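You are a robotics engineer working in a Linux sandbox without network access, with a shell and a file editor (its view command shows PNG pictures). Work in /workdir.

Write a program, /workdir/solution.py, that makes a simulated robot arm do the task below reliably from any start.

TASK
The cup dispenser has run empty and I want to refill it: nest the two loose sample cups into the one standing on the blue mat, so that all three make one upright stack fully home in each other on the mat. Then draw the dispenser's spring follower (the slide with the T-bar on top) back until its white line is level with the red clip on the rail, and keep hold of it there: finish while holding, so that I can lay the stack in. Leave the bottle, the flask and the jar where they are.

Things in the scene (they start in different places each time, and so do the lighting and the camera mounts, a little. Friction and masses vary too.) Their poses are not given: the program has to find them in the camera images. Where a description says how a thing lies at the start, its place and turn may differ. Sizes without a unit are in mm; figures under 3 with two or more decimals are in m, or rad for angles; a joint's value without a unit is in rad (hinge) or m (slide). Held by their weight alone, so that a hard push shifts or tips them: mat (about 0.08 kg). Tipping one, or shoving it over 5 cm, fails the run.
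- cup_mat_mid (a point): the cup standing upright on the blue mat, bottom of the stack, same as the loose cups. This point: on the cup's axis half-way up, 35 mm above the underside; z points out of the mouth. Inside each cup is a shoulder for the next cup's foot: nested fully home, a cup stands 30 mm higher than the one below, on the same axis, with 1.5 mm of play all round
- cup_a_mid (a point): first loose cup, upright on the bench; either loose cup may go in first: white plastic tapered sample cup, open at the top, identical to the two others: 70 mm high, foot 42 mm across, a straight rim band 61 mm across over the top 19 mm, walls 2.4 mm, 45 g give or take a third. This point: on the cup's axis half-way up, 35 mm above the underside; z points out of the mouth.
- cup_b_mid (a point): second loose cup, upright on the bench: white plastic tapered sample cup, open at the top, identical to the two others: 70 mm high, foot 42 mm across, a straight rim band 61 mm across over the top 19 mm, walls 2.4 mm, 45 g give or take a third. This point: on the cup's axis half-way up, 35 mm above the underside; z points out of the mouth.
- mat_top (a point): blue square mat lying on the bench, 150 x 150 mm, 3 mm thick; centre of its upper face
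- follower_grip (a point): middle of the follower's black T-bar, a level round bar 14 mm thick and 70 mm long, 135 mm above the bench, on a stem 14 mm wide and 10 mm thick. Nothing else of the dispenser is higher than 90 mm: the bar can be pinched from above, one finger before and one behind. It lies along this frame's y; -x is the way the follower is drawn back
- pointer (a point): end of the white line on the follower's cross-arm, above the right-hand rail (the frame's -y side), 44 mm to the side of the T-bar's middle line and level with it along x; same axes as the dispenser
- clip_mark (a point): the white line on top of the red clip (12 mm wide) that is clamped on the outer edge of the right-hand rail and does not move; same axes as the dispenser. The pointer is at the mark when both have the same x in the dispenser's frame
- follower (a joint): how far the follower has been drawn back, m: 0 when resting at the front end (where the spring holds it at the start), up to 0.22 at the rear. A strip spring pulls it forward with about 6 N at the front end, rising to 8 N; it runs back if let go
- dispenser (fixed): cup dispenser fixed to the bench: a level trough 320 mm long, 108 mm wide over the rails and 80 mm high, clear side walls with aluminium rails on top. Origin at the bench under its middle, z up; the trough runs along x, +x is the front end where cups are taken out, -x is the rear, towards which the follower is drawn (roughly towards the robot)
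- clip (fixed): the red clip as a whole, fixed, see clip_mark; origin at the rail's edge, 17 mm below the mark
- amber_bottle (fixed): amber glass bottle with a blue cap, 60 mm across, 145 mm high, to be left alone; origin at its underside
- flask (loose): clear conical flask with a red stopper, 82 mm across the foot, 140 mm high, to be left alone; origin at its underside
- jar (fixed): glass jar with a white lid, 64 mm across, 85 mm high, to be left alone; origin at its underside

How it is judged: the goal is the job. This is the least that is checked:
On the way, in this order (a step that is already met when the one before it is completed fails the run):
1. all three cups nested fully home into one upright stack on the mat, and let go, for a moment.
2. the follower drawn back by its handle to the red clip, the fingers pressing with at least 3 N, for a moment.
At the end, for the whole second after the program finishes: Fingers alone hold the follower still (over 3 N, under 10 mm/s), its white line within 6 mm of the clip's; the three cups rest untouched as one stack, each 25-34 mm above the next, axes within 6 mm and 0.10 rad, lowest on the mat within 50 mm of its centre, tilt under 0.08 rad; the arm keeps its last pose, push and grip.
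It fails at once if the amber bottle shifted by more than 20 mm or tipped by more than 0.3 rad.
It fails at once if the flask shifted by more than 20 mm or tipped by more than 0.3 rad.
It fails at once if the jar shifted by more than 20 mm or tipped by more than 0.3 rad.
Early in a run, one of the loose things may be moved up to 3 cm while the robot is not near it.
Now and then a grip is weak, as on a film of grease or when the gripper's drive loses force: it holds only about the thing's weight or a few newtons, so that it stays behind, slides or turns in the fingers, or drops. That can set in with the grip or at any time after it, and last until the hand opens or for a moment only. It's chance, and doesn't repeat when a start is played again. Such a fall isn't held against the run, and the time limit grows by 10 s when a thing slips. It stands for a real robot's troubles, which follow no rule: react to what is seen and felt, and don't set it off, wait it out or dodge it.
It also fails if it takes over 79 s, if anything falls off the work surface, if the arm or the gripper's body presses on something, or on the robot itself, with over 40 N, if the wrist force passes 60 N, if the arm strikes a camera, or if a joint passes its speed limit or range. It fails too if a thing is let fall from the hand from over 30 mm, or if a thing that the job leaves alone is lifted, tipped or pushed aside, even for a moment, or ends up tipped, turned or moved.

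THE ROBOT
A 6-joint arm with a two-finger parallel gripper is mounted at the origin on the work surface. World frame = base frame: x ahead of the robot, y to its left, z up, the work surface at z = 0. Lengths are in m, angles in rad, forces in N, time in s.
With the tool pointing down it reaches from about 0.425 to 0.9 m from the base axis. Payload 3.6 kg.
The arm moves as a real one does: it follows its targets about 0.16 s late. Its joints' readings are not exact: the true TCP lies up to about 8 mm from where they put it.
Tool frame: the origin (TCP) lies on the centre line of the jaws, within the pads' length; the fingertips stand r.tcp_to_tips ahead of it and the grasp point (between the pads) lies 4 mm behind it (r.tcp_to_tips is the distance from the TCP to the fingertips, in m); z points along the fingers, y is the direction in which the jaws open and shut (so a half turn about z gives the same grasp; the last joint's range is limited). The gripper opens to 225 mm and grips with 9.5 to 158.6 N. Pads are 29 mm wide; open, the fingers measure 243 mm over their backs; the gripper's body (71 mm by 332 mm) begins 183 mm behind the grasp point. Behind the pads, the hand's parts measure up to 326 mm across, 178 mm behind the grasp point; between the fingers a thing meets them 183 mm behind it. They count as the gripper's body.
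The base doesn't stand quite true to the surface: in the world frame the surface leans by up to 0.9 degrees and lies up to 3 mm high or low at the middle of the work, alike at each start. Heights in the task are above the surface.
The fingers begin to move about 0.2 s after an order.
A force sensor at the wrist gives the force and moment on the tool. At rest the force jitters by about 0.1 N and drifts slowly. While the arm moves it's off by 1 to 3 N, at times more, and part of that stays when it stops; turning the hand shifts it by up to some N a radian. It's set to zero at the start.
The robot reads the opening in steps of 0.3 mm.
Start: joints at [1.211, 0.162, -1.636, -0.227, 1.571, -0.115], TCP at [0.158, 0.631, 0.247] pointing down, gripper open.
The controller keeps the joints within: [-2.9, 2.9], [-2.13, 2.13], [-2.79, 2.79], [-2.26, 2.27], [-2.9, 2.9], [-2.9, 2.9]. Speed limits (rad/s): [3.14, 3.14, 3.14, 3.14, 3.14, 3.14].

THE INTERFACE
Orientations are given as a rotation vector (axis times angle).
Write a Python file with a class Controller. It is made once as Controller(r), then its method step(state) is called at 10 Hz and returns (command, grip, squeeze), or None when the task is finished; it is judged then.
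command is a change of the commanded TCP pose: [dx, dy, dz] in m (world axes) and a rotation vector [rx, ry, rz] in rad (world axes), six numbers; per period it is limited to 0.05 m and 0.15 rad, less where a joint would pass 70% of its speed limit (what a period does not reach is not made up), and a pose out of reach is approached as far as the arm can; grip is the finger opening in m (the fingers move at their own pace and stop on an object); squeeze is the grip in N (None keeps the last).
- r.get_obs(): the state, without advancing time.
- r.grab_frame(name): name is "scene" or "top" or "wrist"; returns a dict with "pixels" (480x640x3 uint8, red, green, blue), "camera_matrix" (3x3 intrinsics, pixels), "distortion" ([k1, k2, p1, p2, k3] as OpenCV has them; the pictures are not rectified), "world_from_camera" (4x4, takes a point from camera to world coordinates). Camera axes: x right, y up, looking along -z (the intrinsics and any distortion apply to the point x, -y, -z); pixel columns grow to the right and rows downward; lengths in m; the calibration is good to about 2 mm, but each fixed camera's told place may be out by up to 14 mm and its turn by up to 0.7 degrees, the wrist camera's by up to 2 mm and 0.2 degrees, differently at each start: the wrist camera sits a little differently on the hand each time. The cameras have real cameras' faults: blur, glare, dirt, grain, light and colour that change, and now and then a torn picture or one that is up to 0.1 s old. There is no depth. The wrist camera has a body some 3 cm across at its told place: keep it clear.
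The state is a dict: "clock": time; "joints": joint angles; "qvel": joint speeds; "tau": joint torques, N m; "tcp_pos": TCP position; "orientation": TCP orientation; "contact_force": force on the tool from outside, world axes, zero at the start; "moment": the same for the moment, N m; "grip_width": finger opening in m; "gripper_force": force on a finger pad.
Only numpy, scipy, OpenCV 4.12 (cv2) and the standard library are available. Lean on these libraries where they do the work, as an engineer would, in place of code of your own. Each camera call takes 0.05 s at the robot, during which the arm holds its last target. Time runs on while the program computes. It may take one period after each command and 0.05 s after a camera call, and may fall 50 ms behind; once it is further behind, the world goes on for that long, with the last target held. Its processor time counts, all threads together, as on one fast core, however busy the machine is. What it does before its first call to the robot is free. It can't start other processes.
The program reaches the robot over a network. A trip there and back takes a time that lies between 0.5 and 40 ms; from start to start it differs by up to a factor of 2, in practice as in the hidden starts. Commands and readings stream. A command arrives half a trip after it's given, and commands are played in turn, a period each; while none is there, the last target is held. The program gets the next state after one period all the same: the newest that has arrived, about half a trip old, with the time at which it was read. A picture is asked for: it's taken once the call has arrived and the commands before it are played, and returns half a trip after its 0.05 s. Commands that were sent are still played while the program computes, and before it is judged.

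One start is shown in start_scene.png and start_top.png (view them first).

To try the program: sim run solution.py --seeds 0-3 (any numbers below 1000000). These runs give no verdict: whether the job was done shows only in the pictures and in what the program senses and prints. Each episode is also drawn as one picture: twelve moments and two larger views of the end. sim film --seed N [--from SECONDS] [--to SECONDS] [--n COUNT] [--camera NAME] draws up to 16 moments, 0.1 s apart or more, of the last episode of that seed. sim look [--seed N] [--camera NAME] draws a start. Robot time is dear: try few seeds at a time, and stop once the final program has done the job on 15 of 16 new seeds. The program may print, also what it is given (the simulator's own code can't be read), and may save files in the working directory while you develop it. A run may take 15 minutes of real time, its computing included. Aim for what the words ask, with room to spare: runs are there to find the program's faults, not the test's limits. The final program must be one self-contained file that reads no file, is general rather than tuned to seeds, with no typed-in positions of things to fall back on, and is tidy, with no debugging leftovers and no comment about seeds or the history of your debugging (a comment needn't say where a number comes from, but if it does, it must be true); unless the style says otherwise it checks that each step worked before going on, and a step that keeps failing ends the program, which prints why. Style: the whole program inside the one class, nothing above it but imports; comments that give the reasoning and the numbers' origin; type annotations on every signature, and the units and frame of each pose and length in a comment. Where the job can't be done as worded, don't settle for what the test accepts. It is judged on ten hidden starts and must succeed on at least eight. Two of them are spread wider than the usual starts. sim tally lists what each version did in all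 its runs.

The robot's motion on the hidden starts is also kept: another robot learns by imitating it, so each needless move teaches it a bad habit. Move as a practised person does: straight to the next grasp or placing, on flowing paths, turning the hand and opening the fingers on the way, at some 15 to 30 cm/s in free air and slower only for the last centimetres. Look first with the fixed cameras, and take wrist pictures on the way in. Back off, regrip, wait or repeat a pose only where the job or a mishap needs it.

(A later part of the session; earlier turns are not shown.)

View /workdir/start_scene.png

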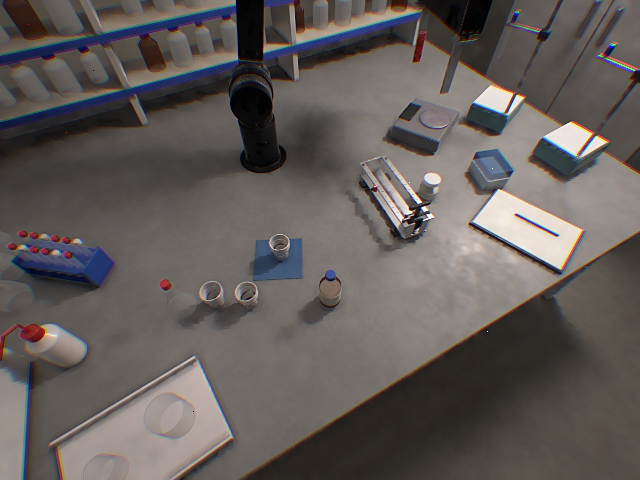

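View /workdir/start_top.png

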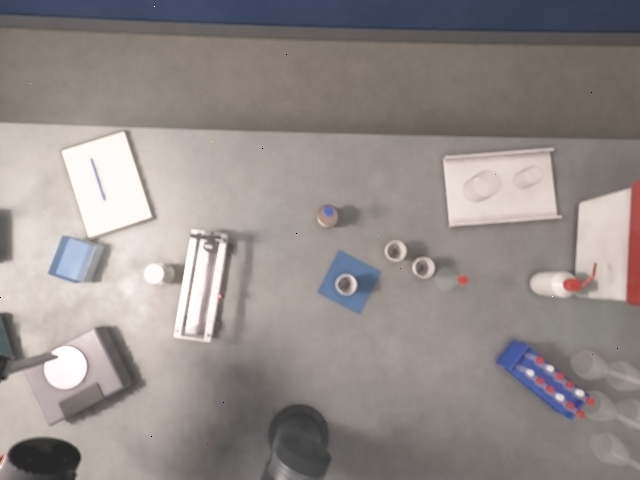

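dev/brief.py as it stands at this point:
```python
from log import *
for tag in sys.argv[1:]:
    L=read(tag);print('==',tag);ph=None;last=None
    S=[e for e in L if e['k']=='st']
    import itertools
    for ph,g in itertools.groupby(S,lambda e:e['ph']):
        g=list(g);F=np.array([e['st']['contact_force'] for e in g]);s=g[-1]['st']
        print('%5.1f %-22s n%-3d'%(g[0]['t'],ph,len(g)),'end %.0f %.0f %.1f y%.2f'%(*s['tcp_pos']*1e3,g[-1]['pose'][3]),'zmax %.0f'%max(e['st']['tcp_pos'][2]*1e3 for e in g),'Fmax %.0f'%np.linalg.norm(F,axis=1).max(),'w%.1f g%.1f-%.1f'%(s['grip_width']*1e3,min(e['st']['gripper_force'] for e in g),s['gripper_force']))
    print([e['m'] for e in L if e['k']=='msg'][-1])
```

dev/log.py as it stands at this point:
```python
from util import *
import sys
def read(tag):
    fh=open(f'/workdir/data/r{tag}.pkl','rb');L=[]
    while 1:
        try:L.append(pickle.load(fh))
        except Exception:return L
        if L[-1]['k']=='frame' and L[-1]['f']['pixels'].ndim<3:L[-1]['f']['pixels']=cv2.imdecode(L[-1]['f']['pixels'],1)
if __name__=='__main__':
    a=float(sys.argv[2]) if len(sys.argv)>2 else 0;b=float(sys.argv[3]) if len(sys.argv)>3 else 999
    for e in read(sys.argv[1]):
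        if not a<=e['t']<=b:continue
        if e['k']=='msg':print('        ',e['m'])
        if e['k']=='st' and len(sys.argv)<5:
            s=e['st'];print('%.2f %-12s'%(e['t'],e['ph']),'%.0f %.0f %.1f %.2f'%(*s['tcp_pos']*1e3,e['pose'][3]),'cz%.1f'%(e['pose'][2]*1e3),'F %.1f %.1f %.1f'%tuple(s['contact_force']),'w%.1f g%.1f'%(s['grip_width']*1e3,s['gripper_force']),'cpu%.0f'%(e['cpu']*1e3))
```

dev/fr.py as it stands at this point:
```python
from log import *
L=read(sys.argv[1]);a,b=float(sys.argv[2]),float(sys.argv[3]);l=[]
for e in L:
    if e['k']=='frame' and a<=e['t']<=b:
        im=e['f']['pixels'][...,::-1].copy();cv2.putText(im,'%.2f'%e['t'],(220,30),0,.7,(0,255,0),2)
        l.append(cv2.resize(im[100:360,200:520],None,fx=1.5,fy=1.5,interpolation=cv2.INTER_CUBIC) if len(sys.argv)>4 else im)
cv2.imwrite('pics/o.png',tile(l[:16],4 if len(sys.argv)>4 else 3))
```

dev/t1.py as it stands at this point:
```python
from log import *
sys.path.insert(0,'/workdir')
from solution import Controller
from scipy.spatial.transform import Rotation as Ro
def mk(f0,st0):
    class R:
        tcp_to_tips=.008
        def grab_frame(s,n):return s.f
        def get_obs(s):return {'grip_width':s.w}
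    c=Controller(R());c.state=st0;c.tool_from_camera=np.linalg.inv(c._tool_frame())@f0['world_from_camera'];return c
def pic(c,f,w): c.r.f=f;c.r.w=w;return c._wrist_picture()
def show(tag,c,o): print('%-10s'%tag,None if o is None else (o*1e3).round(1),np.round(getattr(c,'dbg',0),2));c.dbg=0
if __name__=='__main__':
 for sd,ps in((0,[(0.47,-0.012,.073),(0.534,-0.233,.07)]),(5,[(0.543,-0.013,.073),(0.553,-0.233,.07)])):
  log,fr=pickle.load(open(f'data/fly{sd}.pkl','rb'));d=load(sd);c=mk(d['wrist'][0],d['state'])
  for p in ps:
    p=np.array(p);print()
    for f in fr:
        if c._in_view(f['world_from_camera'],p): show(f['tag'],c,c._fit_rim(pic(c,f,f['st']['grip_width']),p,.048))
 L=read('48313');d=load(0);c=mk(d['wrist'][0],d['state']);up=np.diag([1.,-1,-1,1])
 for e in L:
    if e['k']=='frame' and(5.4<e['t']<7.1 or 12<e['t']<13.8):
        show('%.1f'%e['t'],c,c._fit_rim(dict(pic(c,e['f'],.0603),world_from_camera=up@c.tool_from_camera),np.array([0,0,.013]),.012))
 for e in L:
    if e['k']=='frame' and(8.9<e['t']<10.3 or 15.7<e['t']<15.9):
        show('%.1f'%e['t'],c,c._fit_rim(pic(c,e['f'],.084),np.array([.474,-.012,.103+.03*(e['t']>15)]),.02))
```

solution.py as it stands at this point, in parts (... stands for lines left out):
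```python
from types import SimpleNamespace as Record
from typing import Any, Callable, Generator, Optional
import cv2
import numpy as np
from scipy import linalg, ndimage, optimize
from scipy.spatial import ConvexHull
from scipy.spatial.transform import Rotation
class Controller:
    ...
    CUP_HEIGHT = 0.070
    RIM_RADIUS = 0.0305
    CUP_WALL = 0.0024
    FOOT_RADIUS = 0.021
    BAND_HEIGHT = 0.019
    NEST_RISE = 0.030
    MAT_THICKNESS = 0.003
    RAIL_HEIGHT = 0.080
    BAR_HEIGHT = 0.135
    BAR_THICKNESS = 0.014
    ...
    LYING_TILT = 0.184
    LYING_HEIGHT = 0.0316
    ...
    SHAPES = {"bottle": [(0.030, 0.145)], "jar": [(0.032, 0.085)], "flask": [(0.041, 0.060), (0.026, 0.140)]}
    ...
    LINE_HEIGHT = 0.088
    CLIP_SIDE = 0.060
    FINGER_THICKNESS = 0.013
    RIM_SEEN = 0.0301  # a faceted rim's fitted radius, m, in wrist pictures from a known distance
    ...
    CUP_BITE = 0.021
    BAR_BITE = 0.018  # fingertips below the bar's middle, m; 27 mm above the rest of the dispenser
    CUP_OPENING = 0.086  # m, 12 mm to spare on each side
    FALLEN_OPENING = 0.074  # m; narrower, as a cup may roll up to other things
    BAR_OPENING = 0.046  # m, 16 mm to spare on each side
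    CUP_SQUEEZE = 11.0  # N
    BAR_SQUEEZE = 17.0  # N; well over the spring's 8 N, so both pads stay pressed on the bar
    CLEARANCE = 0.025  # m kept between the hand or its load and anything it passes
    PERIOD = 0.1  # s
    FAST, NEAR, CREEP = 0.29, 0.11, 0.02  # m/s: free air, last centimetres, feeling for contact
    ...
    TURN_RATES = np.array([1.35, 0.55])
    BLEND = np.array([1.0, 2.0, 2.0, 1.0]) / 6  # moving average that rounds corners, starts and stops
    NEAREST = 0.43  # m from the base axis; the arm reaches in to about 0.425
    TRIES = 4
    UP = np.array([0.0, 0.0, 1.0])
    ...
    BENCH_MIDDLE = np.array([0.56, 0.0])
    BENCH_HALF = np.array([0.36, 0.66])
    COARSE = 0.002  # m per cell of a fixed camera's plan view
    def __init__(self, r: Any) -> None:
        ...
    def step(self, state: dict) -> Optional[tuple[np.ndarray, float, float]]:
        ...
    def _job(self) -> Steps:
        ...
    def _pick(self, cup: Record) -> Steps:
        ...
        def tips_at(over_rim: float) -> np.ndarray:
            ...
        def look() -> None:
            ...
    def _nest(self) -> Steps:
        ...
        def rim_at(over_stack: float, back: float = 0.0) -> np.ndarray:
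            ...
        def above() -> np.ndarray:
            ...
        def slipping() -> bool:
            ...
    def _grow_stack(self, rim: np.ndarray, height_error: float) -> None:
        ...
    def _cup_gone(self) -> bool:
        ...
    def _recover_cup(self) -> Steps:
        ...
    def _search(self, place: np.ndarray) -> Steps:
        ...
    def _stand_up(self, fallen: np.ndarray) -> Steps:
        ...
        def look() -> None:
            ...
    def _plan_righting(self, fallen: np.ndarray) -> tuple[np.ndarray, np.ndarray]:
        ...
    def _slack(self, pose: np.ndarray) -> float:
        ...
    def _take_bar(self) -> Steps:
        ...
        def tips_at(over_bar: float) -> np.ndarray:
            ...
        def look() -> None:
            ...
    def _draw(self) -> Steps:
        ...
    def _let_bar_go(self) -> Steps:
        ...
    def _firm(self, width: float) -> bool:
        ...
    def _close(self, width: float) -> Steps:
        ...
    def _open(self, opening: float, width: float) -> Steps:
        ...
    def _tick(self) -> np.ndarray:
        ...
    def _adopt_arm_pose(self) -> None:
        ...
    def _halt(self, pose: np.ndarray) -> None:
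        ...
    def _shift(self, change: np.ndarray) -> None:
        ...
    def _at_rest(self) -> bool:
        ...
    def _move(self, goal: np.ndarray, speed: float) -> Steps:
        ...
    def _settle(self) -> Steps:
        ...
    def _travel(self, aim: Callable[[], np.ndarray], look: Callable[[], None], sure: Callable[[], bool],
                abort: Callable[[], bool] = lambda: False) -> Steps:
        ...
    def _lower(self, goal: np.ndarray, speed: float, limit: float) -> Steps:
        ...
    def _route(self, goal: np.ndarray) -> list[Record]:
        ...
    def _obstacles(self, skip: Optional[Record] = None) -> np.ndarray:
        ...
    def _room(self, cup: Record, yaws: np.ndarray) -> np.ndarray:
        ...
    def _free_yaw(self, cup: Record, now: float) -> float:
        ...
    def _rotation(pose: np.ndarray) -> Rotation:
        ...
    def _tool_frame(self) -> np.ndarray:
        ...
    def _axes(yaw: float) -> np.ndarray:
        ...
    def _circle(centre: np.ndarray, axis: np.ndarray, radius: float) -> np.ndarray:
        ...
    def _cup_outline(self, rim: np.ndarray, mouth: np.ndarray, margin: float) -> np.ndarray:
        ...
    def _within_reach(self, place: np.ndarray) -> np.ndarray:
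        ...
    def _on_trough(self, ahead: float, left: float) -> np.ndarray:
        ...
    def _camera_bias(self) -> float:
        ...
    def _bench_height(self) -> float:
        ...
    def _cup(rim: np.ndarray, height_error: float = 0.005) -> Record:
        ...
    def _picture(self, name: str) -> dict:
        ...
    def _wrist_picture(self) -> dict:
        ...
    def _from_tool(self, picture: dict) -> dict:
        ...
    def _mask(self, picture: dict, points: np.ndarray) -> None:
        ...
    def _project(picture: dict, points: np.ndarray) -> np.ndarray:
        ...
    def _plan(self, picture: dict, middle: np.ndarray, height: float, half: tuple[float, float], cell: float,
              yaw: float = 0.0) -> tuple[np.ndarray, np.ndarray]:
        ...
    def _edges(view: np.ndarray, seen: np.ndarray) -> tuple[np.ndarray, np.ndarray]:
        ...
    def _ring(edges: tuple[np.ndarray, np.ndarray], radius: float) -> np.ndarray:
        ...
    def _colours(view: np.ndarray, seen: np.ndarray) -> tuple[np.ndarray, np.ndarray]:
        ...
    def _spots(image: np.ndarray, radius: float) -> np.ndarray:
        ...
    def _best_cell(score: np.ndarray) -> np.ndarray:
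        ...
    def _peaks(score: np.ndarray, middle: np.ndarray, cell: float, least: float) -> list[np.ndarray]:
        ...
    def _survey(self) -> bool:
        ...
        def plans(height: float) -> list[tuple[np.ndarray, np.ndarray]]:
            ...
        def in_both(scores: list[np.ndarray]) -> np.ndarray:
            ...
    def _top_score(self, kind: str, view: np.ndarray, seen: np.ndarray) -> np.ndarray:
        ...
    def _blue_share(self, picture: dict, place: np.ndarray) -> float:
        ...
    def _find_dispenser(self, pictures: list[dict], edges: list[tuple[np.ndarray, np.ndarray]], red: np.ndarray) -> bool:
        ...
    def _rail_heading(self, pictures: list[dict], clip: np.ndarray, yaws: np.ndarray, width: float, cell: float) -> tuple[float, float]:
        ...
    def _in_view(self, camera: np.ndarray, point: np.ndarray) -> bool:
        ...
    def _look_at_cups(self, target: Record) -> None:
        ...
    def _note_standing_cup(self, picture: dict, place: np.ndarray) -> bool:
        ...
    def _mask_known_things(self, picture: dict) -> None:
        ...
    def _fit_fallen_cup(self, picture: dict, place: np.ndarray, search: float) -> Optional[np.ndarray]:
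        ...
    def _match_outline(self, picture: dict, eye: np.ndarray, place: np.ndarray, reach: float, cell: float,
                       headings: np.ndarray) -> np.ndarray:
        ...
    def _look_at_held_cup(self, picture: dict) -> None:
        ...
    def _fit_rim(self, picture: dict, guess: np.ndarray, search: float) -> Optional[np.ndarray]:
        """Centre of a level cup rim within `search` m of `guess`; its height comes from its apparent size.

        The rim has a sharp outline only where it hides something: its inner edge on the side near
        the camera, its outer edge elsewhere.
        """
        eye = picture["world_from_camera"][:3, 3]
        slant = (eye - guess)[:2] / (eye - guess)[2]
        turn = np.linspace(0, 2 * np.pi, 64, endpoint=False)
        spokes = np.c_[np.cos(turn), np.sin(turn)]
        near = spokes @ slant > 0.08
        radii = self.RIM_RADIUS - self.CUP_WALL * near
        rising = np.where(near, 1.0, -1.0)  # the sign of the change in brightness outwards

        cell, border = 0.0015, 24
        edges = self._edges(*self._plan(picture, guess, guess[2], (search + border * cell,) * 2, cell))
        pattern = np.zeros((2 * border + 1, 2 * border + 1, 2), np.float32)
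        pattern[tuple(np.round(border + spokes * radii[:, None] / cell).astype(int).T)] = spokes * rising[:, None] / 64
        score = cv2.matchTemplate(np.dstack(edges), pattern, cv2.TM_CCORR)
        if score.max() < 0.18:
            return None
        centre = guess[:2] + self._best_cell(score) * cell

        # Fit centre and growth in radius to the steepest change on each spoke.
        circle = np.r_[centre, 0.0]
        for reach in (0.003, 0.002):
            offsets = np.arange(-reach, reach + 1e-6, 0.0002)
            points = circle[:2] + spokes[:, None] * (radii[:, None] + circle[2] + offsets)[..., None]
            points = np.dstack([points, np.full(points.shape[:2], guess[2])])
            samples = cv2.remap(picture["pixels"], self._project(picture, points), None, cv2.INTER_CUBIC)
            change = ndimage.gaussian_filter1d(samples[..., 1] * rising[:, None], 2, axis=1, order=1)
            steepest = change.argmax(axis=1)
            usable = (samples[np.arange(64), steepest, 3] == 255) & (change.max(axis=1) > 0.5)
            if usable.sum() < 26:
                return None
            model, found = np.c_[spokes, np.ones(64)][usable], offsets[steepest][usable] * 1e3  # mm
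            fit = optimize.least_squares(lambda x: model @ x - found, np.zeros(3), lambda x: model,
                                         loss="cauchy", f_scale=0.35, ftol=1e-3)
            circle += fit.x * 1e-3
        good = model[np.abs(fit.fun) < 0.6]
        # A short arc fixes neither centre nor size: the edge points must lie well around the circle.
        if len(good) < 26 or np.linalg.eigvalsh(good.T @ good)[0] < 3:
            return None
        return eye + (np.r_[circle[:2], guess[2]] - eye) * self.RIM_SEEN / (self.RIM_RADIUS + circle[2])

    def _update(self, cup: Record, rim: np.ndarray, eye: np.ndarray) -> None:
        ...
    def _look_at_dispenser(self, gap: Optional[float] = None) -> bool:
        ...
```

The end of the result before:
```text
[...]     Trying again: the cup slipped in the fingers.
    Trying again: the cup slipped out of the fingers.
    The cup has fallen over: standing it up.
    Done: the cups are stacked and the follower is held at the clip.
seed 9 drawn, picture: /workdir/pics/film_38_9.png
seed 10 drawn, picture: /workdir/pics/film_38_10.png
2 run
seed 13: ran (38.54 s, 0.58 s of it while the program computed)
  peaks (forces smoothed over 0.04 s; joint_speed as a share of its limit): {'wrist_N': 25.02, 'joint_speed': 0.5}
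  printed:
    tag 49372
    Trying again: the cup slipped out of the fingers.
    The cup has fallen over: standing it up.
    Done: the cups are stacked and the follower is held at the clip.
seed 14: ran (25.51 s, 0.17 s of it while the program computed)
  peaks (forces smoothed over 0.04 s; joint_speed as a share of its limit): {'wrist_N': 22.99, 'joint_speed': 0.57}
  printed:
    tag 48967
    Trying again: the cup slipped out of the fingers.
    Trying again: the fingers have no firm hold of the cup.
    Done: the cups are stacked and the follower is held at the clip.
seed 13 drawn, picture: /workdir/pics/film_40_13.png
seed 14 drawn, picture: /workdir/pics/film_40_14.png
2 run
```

```bash
cd /workdir; for t in 49698 48967; do python3 dev/brief.py $t | cut -c1-130; done; python3 dev/log.py 48967 7 13.5 m;  python3 dev/fr.py 48967 6.5 14 z; cp pics/o.png pics/a.png; python3 dev/fr.py 49698 7.3 16 z
```

View /workdir/pics/a.png

View /workdir/pics/film_38_10.png

```text
== 49698
  0.0 pick/travel            n39  end 514 -297 116.8 y0.10 zmax 246 Fmax 4 w86.1 g0.0-0.0
  4.4 pick/lower             n5   end 521 -358 97.8 y0.10 zmax 114 Fmax 4 w86.1 g0.0-0.0
  5.0 pick/close             n7   end 518 -357 56.4 y0.10 zmax 88 Fmax 1 w65.8 g0.0-0.0
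  5.7 nest/travel            n1   end 518 -357 56.3 y0.10 zmax 56 Fmax 2 w60.1 g11.0-11.0
  5.8 recover_cup/open       n4   end 516 -355 54.9 y0.10 zmax 56 Fmax 1 w66.6 g0.0-0.0
  6.2 recover_cup/move       n4   end 516 -355 65.4 y0.10 zmax 65 Fmax 2 w86.1 g0.0-0.0
  6.6 recover_cup/search/settle n5   end 517 -356 108.2 y0.10 zmax 108 Fmax 2 w86.1 g0.0-0.0
  7.1 pick/travel            n2   end 517 -356 108.6 y0.10 zmax 109 Fmax 0 w86.1 g0.0-0.0
  7.5 pick/lower             n5   end 517 -356 100.4 y0.10 zmax 110 Fmax 3 w86.1 g0.0-0.0
  8.0 pick/close             n7   end 517 -353 57.1 y0.10 zmax 89 Fmax 1 w65.8 g0.0-0.0
  8.7 nest/travel            n14  end 554 -129 156.9 y0.10 zmax 157 Fmax 6 w59.5 g11.0-11.0
 10.4 nest/lower             n2   end 560 -94 157.3 y0.10 zmax 158 Fmax 2 w62.3 g0.0-0.0
 10.6 recover_cup/move       n4   end 559 -79 153.5 y0.10 zmax 156 Fmax 4 w10.0 g0.0-0.0
 11.0 recover_cup/search/settle n5   end 561 -79 195.9 y0.10 zmax 196 Fmax 2 w34.0 g0.0-0.0
 11.5 recover_cup/search     n2   end 561 -79 198.3 y0.10 zmax 198 Fmax 0 w70.1 g0.0-0.0
 11.9 recover_cup/search/settle n10  end 501 -92 210.9 y0.10 zmax 211 Fmax 3 w86.1 g0.0-0.0
 12.9 recover_cup/stand_up/travel n14  end 546 -181 143.2 y1.44 zmax 211 Fmax 2 w86.1 g0.0-0.0
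 14.9 recover_cup/stand_up/move n11  end 555 -195 127.9 y1.41 zmax 142 Fmax 2 w74.1 g0.0-0.0
 16.2 recover_cup/stand_up/lower n9   end 555 -194 66.8 y1.41 zmax 126 Fmax 2 w74.1 g0.0-0.0
 17.1 recover_cup/stand_up/close n6   end 555 -194 32.3 y1.41 zmax 56 Fmax 1 w66.6 g0.0-0.1
 17.7 recover_cup/stand_up/move n15  end 555 -195 153.1 y1.41 zmax 153 Fmax 5 w61.8 g10.9-11.0
 19.2 recover_cup/stand_up   n20  end 534 -370 143.3 y1.41 zmax 184 Fmax 5 w61.8 g10.9-11.0
 21.2 recover_cup/stand_up/lower n13  end 532 -366 64.0 y1.41 zmax 138 Fmax 1 w61.8 g11.0-11.0
 22.5 recover_cup/settle     n1   end 532 -366 62.7 y1.41 zmax 63 Fmax 8 w61.8 g11.0-11.0
 22.6 recover_cup/open       n3   end 532 -367 62.7 y1.41 zmax 63 Fmax 12 w61.8 g11.0-11.1
 22.9 recover_cup/move       n15  end 531 -361 110.5 y1.41 zmax 111 Fmax 3 w86.1 g0.0-0.0
 24.4 recover_cup/search/settle n6   end 532 -364 115.3 y1.41 zmax 116 Fmax 2 w86.1 g0.0-0.0
 25.0 pick/travel            n3   end 532 -365 114.3 y1.39 zmax 115 Fmax 0 w86.1 g0.0-0.0
 25.4 pick/lower             n5   end 538 -347 98.1 y1.38 zmax 114 Fmax 3 w86.1 g0.0-0.0
 26.0 pick/close             n7   end 537 -346 57.6 y1.38 zmax 88 Fmax 1 w65.8 g0.0-0.0
 26.7 nest/travel            n14  end 560 -122 157.0 y1.38 zmax 157 Fmax 5 w61.8 g11.0-11.0
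 28.3 nest/lower             n14  end 562 -78 90.4 y1.38 zmax 158 Fmax 2 w61.8 g11.0-11.0
 29.8 nest/open              n4   end 562 -78 87.6 y1.38 zmax 90 Fmax 21 w68.9 g0.0-0.0
 30.2 pick/travel            n16  end 419 -295 118.5 y0.40 zmax 140 Fmax 3 w86.1 g0.0-0.0
 32.0 pick/lower             n5   end 391 -330 92.8 y0.39 zmax 114 Fmax 1 w86.1 g0.0-0.0
 32.6 pick/close             n7   end 390 -330 53.9 y0.39 zmax 83 Fmax 1 w65.8 g0.0-0.2
 33.3 nest/travel            n16  end 542 -109 185.8 y0.39 zmax 186 Fmax 4 w61.8 g11.0-11.0
 35.2 nest/lower             n14  end 563 -77 118.5 y0.39 zmax 186 Fmax 2 w61.8 g11.0-11.0
 36.6 nest/open              n3   end 565 -78 117.4 y0.39 zmax 118 Fmax 20 w61.8 g11.0-11.0
 36.9 take_bar/travel        n23  end 689 113 180.1 y-1.77 zmax 180 Fmax 2 w46.0 g0.0-0.0
 39.6 take_bar/lower         n5   end 696 123 166.9 y-1.77 zmax 179 Fmax 3 w46.0 g0.0-0.0
 40.1 take_bar/close         n7   end 694 123 122.8 y-1.77 zmax 156 Fmax 1 w26.0 g0.0-0.0
 40.8 draw                   n20  end 542 154 120.9 y-1.77 zmax 123 Fmax 25 w13.7 g13.9-17.0
 43.0                        n1   end 542 154 120.9 y-1.77 zmax 121 Fmax 14 w13.7 g17.0-17.0
disp True namespace(clip=array([0.53234288, 0.09401308]), yaw=-0.20108795833587645, sightings=3, reach=np.float64(0.156), gap=np.f
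== 48967
  0.0 pick/travel            n35  end 502 -173 111.7 y0.42 zmax 246 Fmax 4 w86.1 g0.0-0.0
  4.1 pick/lower             n5   end 517 -212 97.8 y0.42 zmax 110 Fmax 4 w86.1 g0.0-0.0
  4.7 pick/close             n7   end 513 -210 55.4 y0.42 zmax 88 Fmax 1 w66.9 g0.0-0.0
  5.4 nest/travel            n11  end 496 -100 156.9 y0.42 zmax 157 Fmax 8 w64.9 g0.0-0.0
  6.7 nest/lower             n1   end 491 -75 156.9 y0.42 zmax 157 Fmax 1 w62.9 g0.0-0.0
  6.9 recover_cup/move       n4   end 481 -49 156.3 y0.42 zmax 156 Fmax 4 w4.0 g0.0-0.0
  7.3 recover_cup/search/settle n5   end 483 -50 200.4 y0.42 zmax 200 Fmax 2 w32.9 g0.0-0.0
  7.8 recover_cup/search     n1   end 483 -50 201.5 y0.42 zmax 201 Fmax 1 w46.3 g0.0-0.0
  8.0 pick/travel            n10  end 543 -138 116.8 y0.72 zmax 203 Fmax 4 w86.1 g0.0-0.0
  9.4 pick/lower             n5   end 555 -151 100.1 y0.72 zmax 111 Fmax 2 w86.1 g0.0-0.0
  9.9 pick/close             n9   end 551 -150 57.8 y0.72 zmax 89 Fmax 1 w40.0 g0.0-0.1
 10.8 recover_cup/move       n4   end 547 -149 59.1 y0.72 zmax 59 Fmax 4 w17.4 g0.1-9.5
 11.2 recover_cup/search/settle n5   end 550 -150 104.2 y0.72 zmax 104 Fmax 2 w33.7 g0.0-0.0
 11.7 pick/travel            n12  end 367 -235 111.5 y0.05 zmax 112 Fmax 4 w86.1 g0.0-0.0
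 13.1 pick/lower             n5   end 334 -239 97.6 y0.05 zmax 110 Fmax 2 w86.1 g0.0-0.0
 13.7 pick/close             n7   end 333 -239 56.4 y0.05 zmax 88 Fmax 1 w66.9 g0.0-0.0
 14.4 nest/travel            n15  end 462 -87 199.3 y0.05 zmax 199 Fmax 8 w60.3 g11.0-11.0
 16.2 nest/lower             n19  end 495 -51 130.8 y0.05 zmax 201 Fmax 3 w60.3 g11.0-11.0
 18.2 nest/open              n4   end 495 -51 130.7 y0.05 zmax 131 Fmax 1 w66.6 g0.0-0.0
 18.6 take_bar/travel        n18  end 638 196 193.6 y-1.34 zmax 194 Fmax 5 w46.0 g0.0-0.0
 20.6 take_bar/lower         n5   end 660 220 187.2 y-1.35 zmax 195 Fmax 4 w46.0 g0.0-0.0
 21.2 take_bar/close         n8   end 658 220 142.9 y-1.35 zmax 177 Fmax 9 w13.7 g0.0-3.2
 22.0 draw                   n20  end 514 188 141.2 y-1.35 zmax 143 Fmax 24 w11.4 g14.1-14.9
 24.1                        n1   end 514 188 141.2 y-1.35 zmax 141 Fmax 8 w11.4 g14.9-14.9
disp True namespace(clip=array([0.52643078, 0.12886354]), yaw=0.22269926285743713, sightings=4, reach=np.float64(0.144500000000000
         rim [483.2 -47.8 100.1] -> [481.2 -42.1  73.2]
         rim [483.2 -47.8 121.1] -> None
         rim [487.5 -61.3  67.1] -> None
         rim [483.2 -47.8 100.1] -> [481.1 -42.1  72.9]
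         rim [483.2 -47.8 121.1] -> None
         rim [487.5 -61.3  67.1] -> [ 552.2 -148.4   64.5]
         rim [ 552.2 -148.4   67.1] -> [ 544.1 -155.1   66.1]
         rim [483.2 -47.8  70.1] -> [481.  -42.4  71.9]
         rim [ 544.1 -155.1   67.1] -> None
         rim [481.1 -42.4  72.3] -> [481.1 -42.4  72.2]
         rim [ 544.1 -155.1   67.1] -> [ 550.4 -145.3   77.4]
         rim [481.1 -42.4  72.3] -> [481.2 -42.7  71.5]
         rim [ 550.4 -147.9   69.4] -> None
         rim [481.2 -42.6  72. ] -> [481.7 -43.2  71.9]
         rim [ 550.4 -147.9   69.4] -> None
         rim [481.5 -42.9  71.8] -> [481.8 -43.4  72.2]
         rim [ 550.4 -147.9   69.4] -> [ 551.9 -144.6   93.4]
         rim [481.6 -43.1  71.9] -> [481.8 -43.5  71.9]
         rim [ 550.4 -147.9   69.4] -> [ 552.3 -149.8   79.2]
         rim [481.7 -43.3 102. ] -> [492.3 -49.4 110.7]
         rim [492.3 -49.4 110.7] -> [497.1 -52.  128.3]
         rim [494.2 -51.2 120.1] -> None
         rim [ 348. -240.   70.] -> [ 333.3 -239.5   68.7]
         rim [ 333.5 -239.4   69.1] -> [ 332.8 -239.8   66.9]
```

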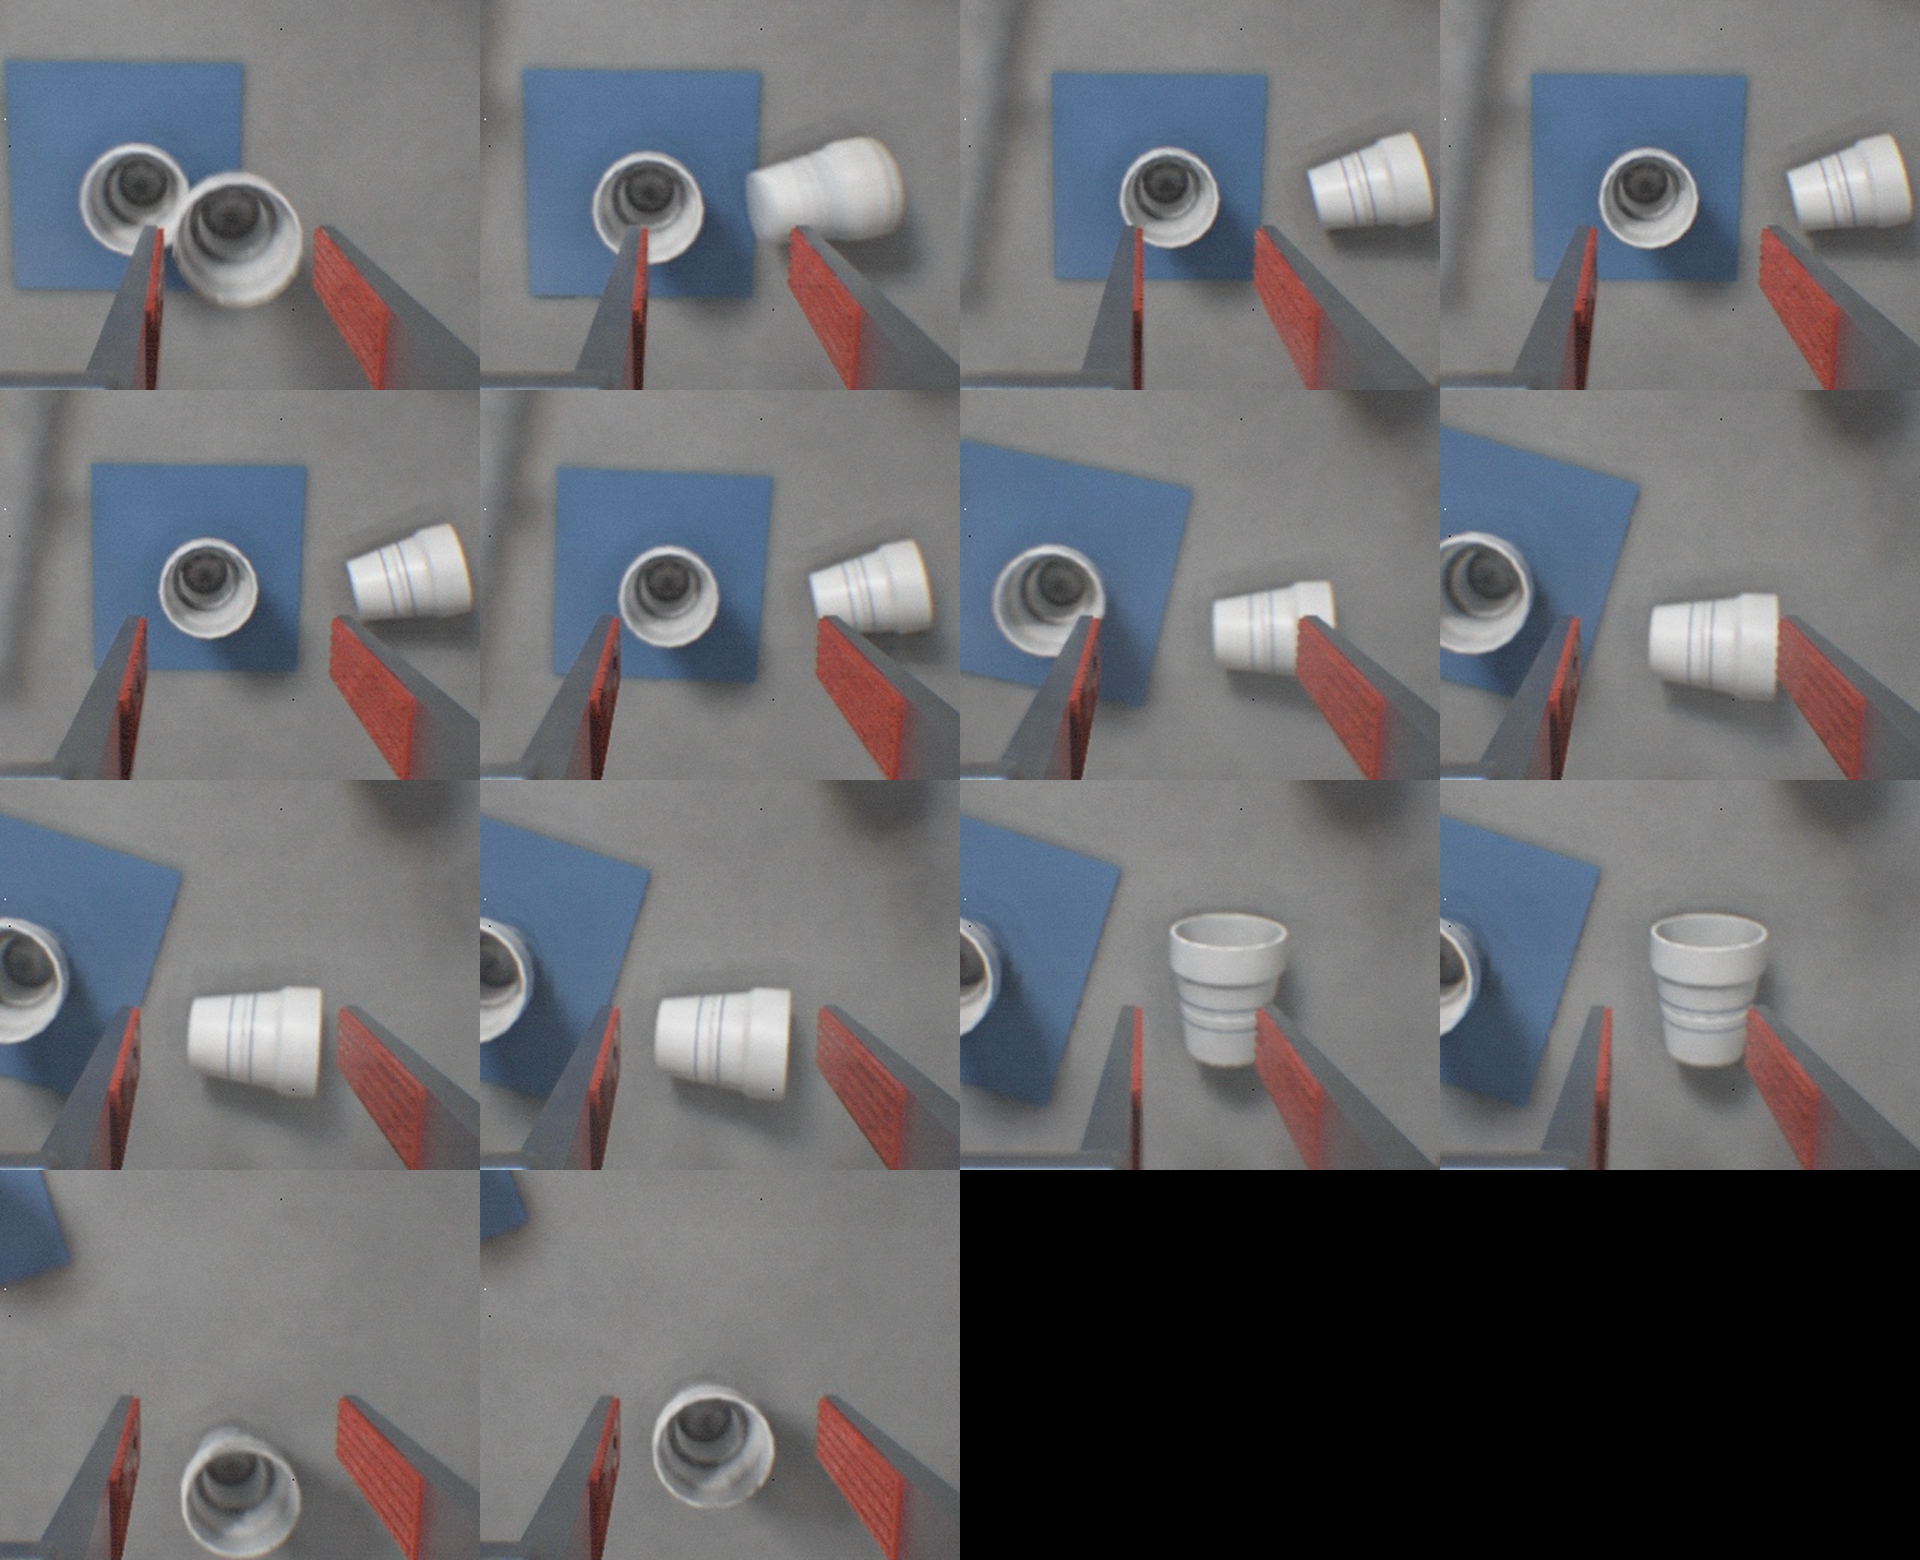

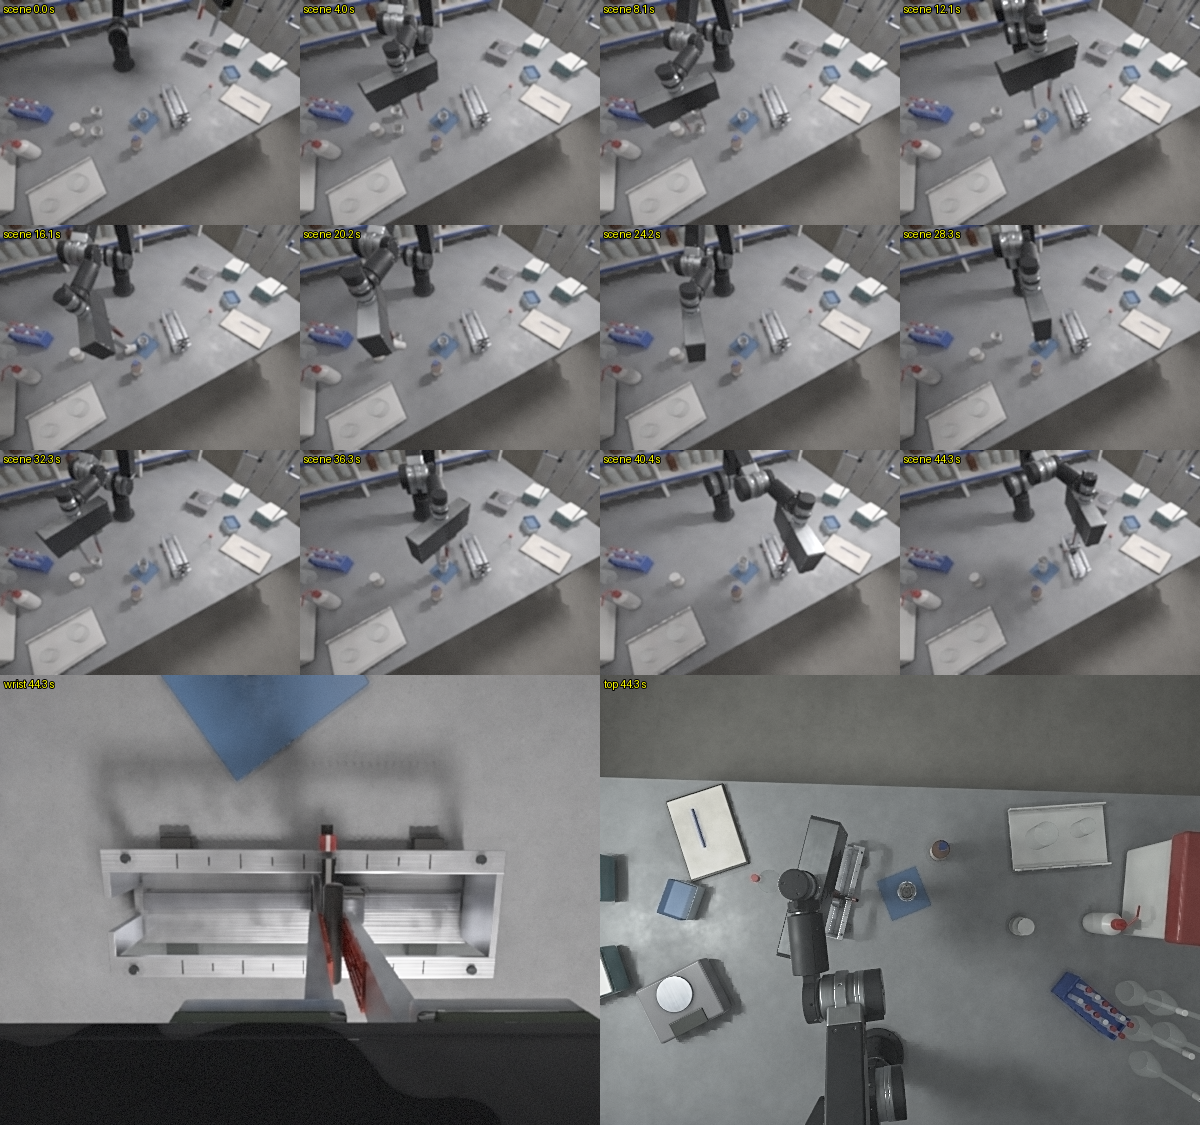

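```bash
cd /workdir; python3 dev/log.py 49698 5.5 6.2; cat > dev/t3.py <<'E'
from t1 import *
import re,inspect,solution,textwrap
src=textwrap.dedent(inspect.getsource(Controller._fit_rim)).replace("    # A short arc","    ok=np.zeros(64,bool);ok[np.flatnonzero(usable)[np.abs(fit.fun)<0.6]]=1;vis=samples[:,10,3]==255;self.dbg=(score.max(),ok.sum(),vis.sum(),ok.sum()/vis.sum(),(ok&near).sum(),(vis&near).sum(),np.median(abs(fit.fun)))\n    # A short arc")
ns=dict(vars(solution));exec(src,ns);Controller._fit_rim=ns['_fit_rim']
rows=[]
for tag in sys.argv[1:]:
    L=read(tag);f0=[e for e in L if e['k']=='frame'][0]['f'];st0=[e for e in L if e['k']=='st'][0]['st'];c=mk(f0,st0)
    for i,e in enumerate(L):
        if e['k']=='frame':f=e['f']
        if e['k']=='msg' and e['m'].startswith('rim') and 'None' not in e['m']:
            nx=next(x for x in L[i:] if x['k']=='st');v=np.array(re.findall(r'-?\d+\.?\d*',e['m']),float)/1e3
            if v[0]<.1 or nx['ph'].startswith('nest/t'):continue
            o=c._fit_rim(pic(c,f,nx['st']['grip_width']),np.r_[v[3:5],v[2]],.01)
            if o is not None: rows.append((tag,e['t'],nx['ph'],(o[2]-v[2])*1e3,c.dbg))
rows.sort(key=lambda r:r[4][3]);print(len(rows))
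for r in rows[:45]:print(r[0],'%.1f %-26s dz%.0f'%r[1:4],np.round(r[4],2))
print(np.percentile([r[4] for r in rows],[10,25,50],axis=0))
E
python3 dev/t3.py 48967 49698 47504 49372 46214 45051 46979 49331 45556 48593 45826 48313
```

```text
5.55 pick/close   518 -357 56.4 0.10 cz55.4 F 0.4 0.4 0.0 w65.8 g0.0 cpu0
         rim [-0.4 -0.  12.1] -> [-0.8  1.7 11.6]
5.65 nest/travel  518 -357 56.3 0.10 cz58.4 F -0.0 0.3 1.7 w60.1 g11.0 cpu13
5.82 recover_cup/open 518 -357 56.3 0.10 cz58.4 F 0.1 0.1 0.4 w59.5 g5.4 cpu0
5.92 recover_cup/open 518 -357 56.3 0.10 cz58.4 F 0.3 0.3 0.3 w59.5 g2.9 cpu0
6.02 recover_cup/open 517 -356 55.6 0.10 cz58.4 F 0.2 0.4 0.3 w59.5 g2.9 cpu1
6.12 recover_cup/open 516 -355 54.9 0.10 cz58.4 F -0.2 0.0 0.1 w66.6 g0.0 cpu0
295
48967 8.0 pick/travel                dz-0 [ 0.33 27.   64.    0.42  8.   27.    0.53]
48967 8.0 pick/travel                dz1 [ 0.29 27.   64.    0.42  8.   28.    0.53]
48313 13.7 nest/lower                 dz-12 [ 0.31 28.   53.    0.53  8.   24.    0.34]
49331 3.8 pick/travel                dz-10 [ 0.76 34.   64.    0.53  8.   20.    0.54]
48313 9.9 pick/travel                dz2 [ 0.54 31.   56.    0.55 14.   23.    0.41]
47504 12.3 recover_cup/search         dz-19 [ 0.3  36.   64.    0.56 25.   25.    0.22]
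48313 7.0 nest/lower                 dz-11 [ 0.36 32.   54.    0.59 14.   24.    0.41]
49698 35.2 nest/lower                 dz-0 [ 0.42 35.   59.    0.59 14.   22.    0.25]
49331 11.5 nest/lower                 dz-0 [ 0.39 36.   60.    0.6  15.   22.    0.42]
49331 7.8 pick/travel                dz-11 [ 0.39 28.   46.    0.61 19.   27.    0.34]
49698 36.9 take_bar/travel            dz-2 [ 0.21 35.   54.    0.65 19.   27.    0.19]
49331 20.5 nest/lower                 dz0 [ 0.29 36.   55.    0.65 17.   24.    0.31]
46214 25.4 pick/travel                dz-4 [ 0.77 43.   64.    0.67 13.   26.    0.35]
46214 26.1 pick/travel                dz-2 [ 0.66 43.   64.    0.67 20.   28.    0.32]
49372 26.9 pick/travel                dz3 [ 0.62 44.   64.    0.69 22.   27.    0.37]
46214 25.4 pick/travel                dz1 [ 0.75 44.   64.    0.69 16.   25.    0.29]
49331 3.0 pick/travel                dz-2 [ 0.74 44.   64.    0.69 15.   27.    0.3 ]
49331 3.4 pick/travel                dz2 [ 0.81 44.   64.    0.69 12.   19.    0.37]
46979 6.9 nest/lower                 dz-2 [ 0.41 37.   53.    0.7  19.   24.    0.25]
49331 3.4 pick/travel                dz-4 [ 0.62 45.   64.    0.7  18.   29.    0.36]
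49331 8.2 pick/travel                dz0 [ 0.65 45.   64.    0.7  24.   29.    0.34]
48313 3.5 pick/travel                dz-5 [ 0.5  39.   55.    0.71 14.   23.    0.38]
49698 28.3 nest/lower                 dz-3 [ 0.5  46.   64.    0.72 19.   21.    0.15]
46979 16.6 take_bar/travel            dz-0 [ 0.4  46.   64.    0.72 16.   27.    0.16]
49331 8.5 pick/travel                dz-8 [ 0.57 46.   64.    0.72 20.   27.    0.35]
49331 8.8 pick/lower                 dz-3 [ 0.64 46.   64.    0.72 18.   27.    0.4 ]
49331 4.1 pick/lower                 dz3 [ 0.48 39.   54.    0.72 13.   26.    0.22]
48593 7.5 nest/lower                 dz1 [ 0.36 39.   54.    0.72 21.   23.    0.3 ]
49331 17.4 pick/travel                dz2 [ 0.29 32.   44.    0.73 15.   26.    0.26]
48967 18.6 take_bar/travel            dz-2 [ 0.3  27.   37.    0.73 19.   23.    0.24]
49372 31.9 take_bar/travel            dz-2 [ 0.37 47.   64.    0.73 11.   27.    0.17]
45051 3.5 pick/travel                dz-6 [ 0.71 47.   64.    0.73 15.   15.    0.19]
46979 3.4 pick/travel                dz6 [ 0.83 47.   64.    0.73  0.    0.    0.42]
49372 3.7 pick/travel                dz1 [ 0.75 48.   64.    0.75  4.   17.    0.33]
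45051 10.9 nest/lower                 dz-1 [ 0.52 46.   61.    0.75 20.   20.    0.14]
45556 8.8 pick/travel                dz1 [ 0.35 43.   57.    0.75 22.   27.    0.21]
45556 9.0 pick/travel                dz-0 [ 0.38 49.   64.    0.77 22.   27.    0.2 ]
45556 9.4 pick/travel                dz0 [ 0.53 49.   64.    0.77 20.   26.    0.21]
48313 15.8 take_bar/travel            dz-4 [ 0.31 49.   64.    0.77 18.   27.    0.14]
48593 4.0 pick/travel                dz1 [ 0.52 40.   52.    0.77 16.   22.    0.28]
48967 3.5 pick/travel                dz1 [ 0.76 50.   64.    0.78 17.   22.    0.22]
45051 8.2 pick/travel                dz-6 [ 0.63 50.   64.    0.78 21.   27.    0.35]
45051 8.4 pick/lower                 dz-2 [ 0.62 50.   64.    0.78 20.   26.    0.42]
48313 3.8 pick/travel                dz-2 [ 0.6  50.   64.    0.78 16.   27.    0.22]
45051 7.5 pick/travel                dz-7 [ 0.43 36.   46.    0.78 23.   27.    0.25]
[[ 0.3445 39.4    48.      0.7316 15.4    21.      0.1327]
 [ 0.4697 47.     55.      0.8462 19.     24.      0.1562]
 [ 0.614  56.     64.      0.9219 23.     26.      0.1801]]
```

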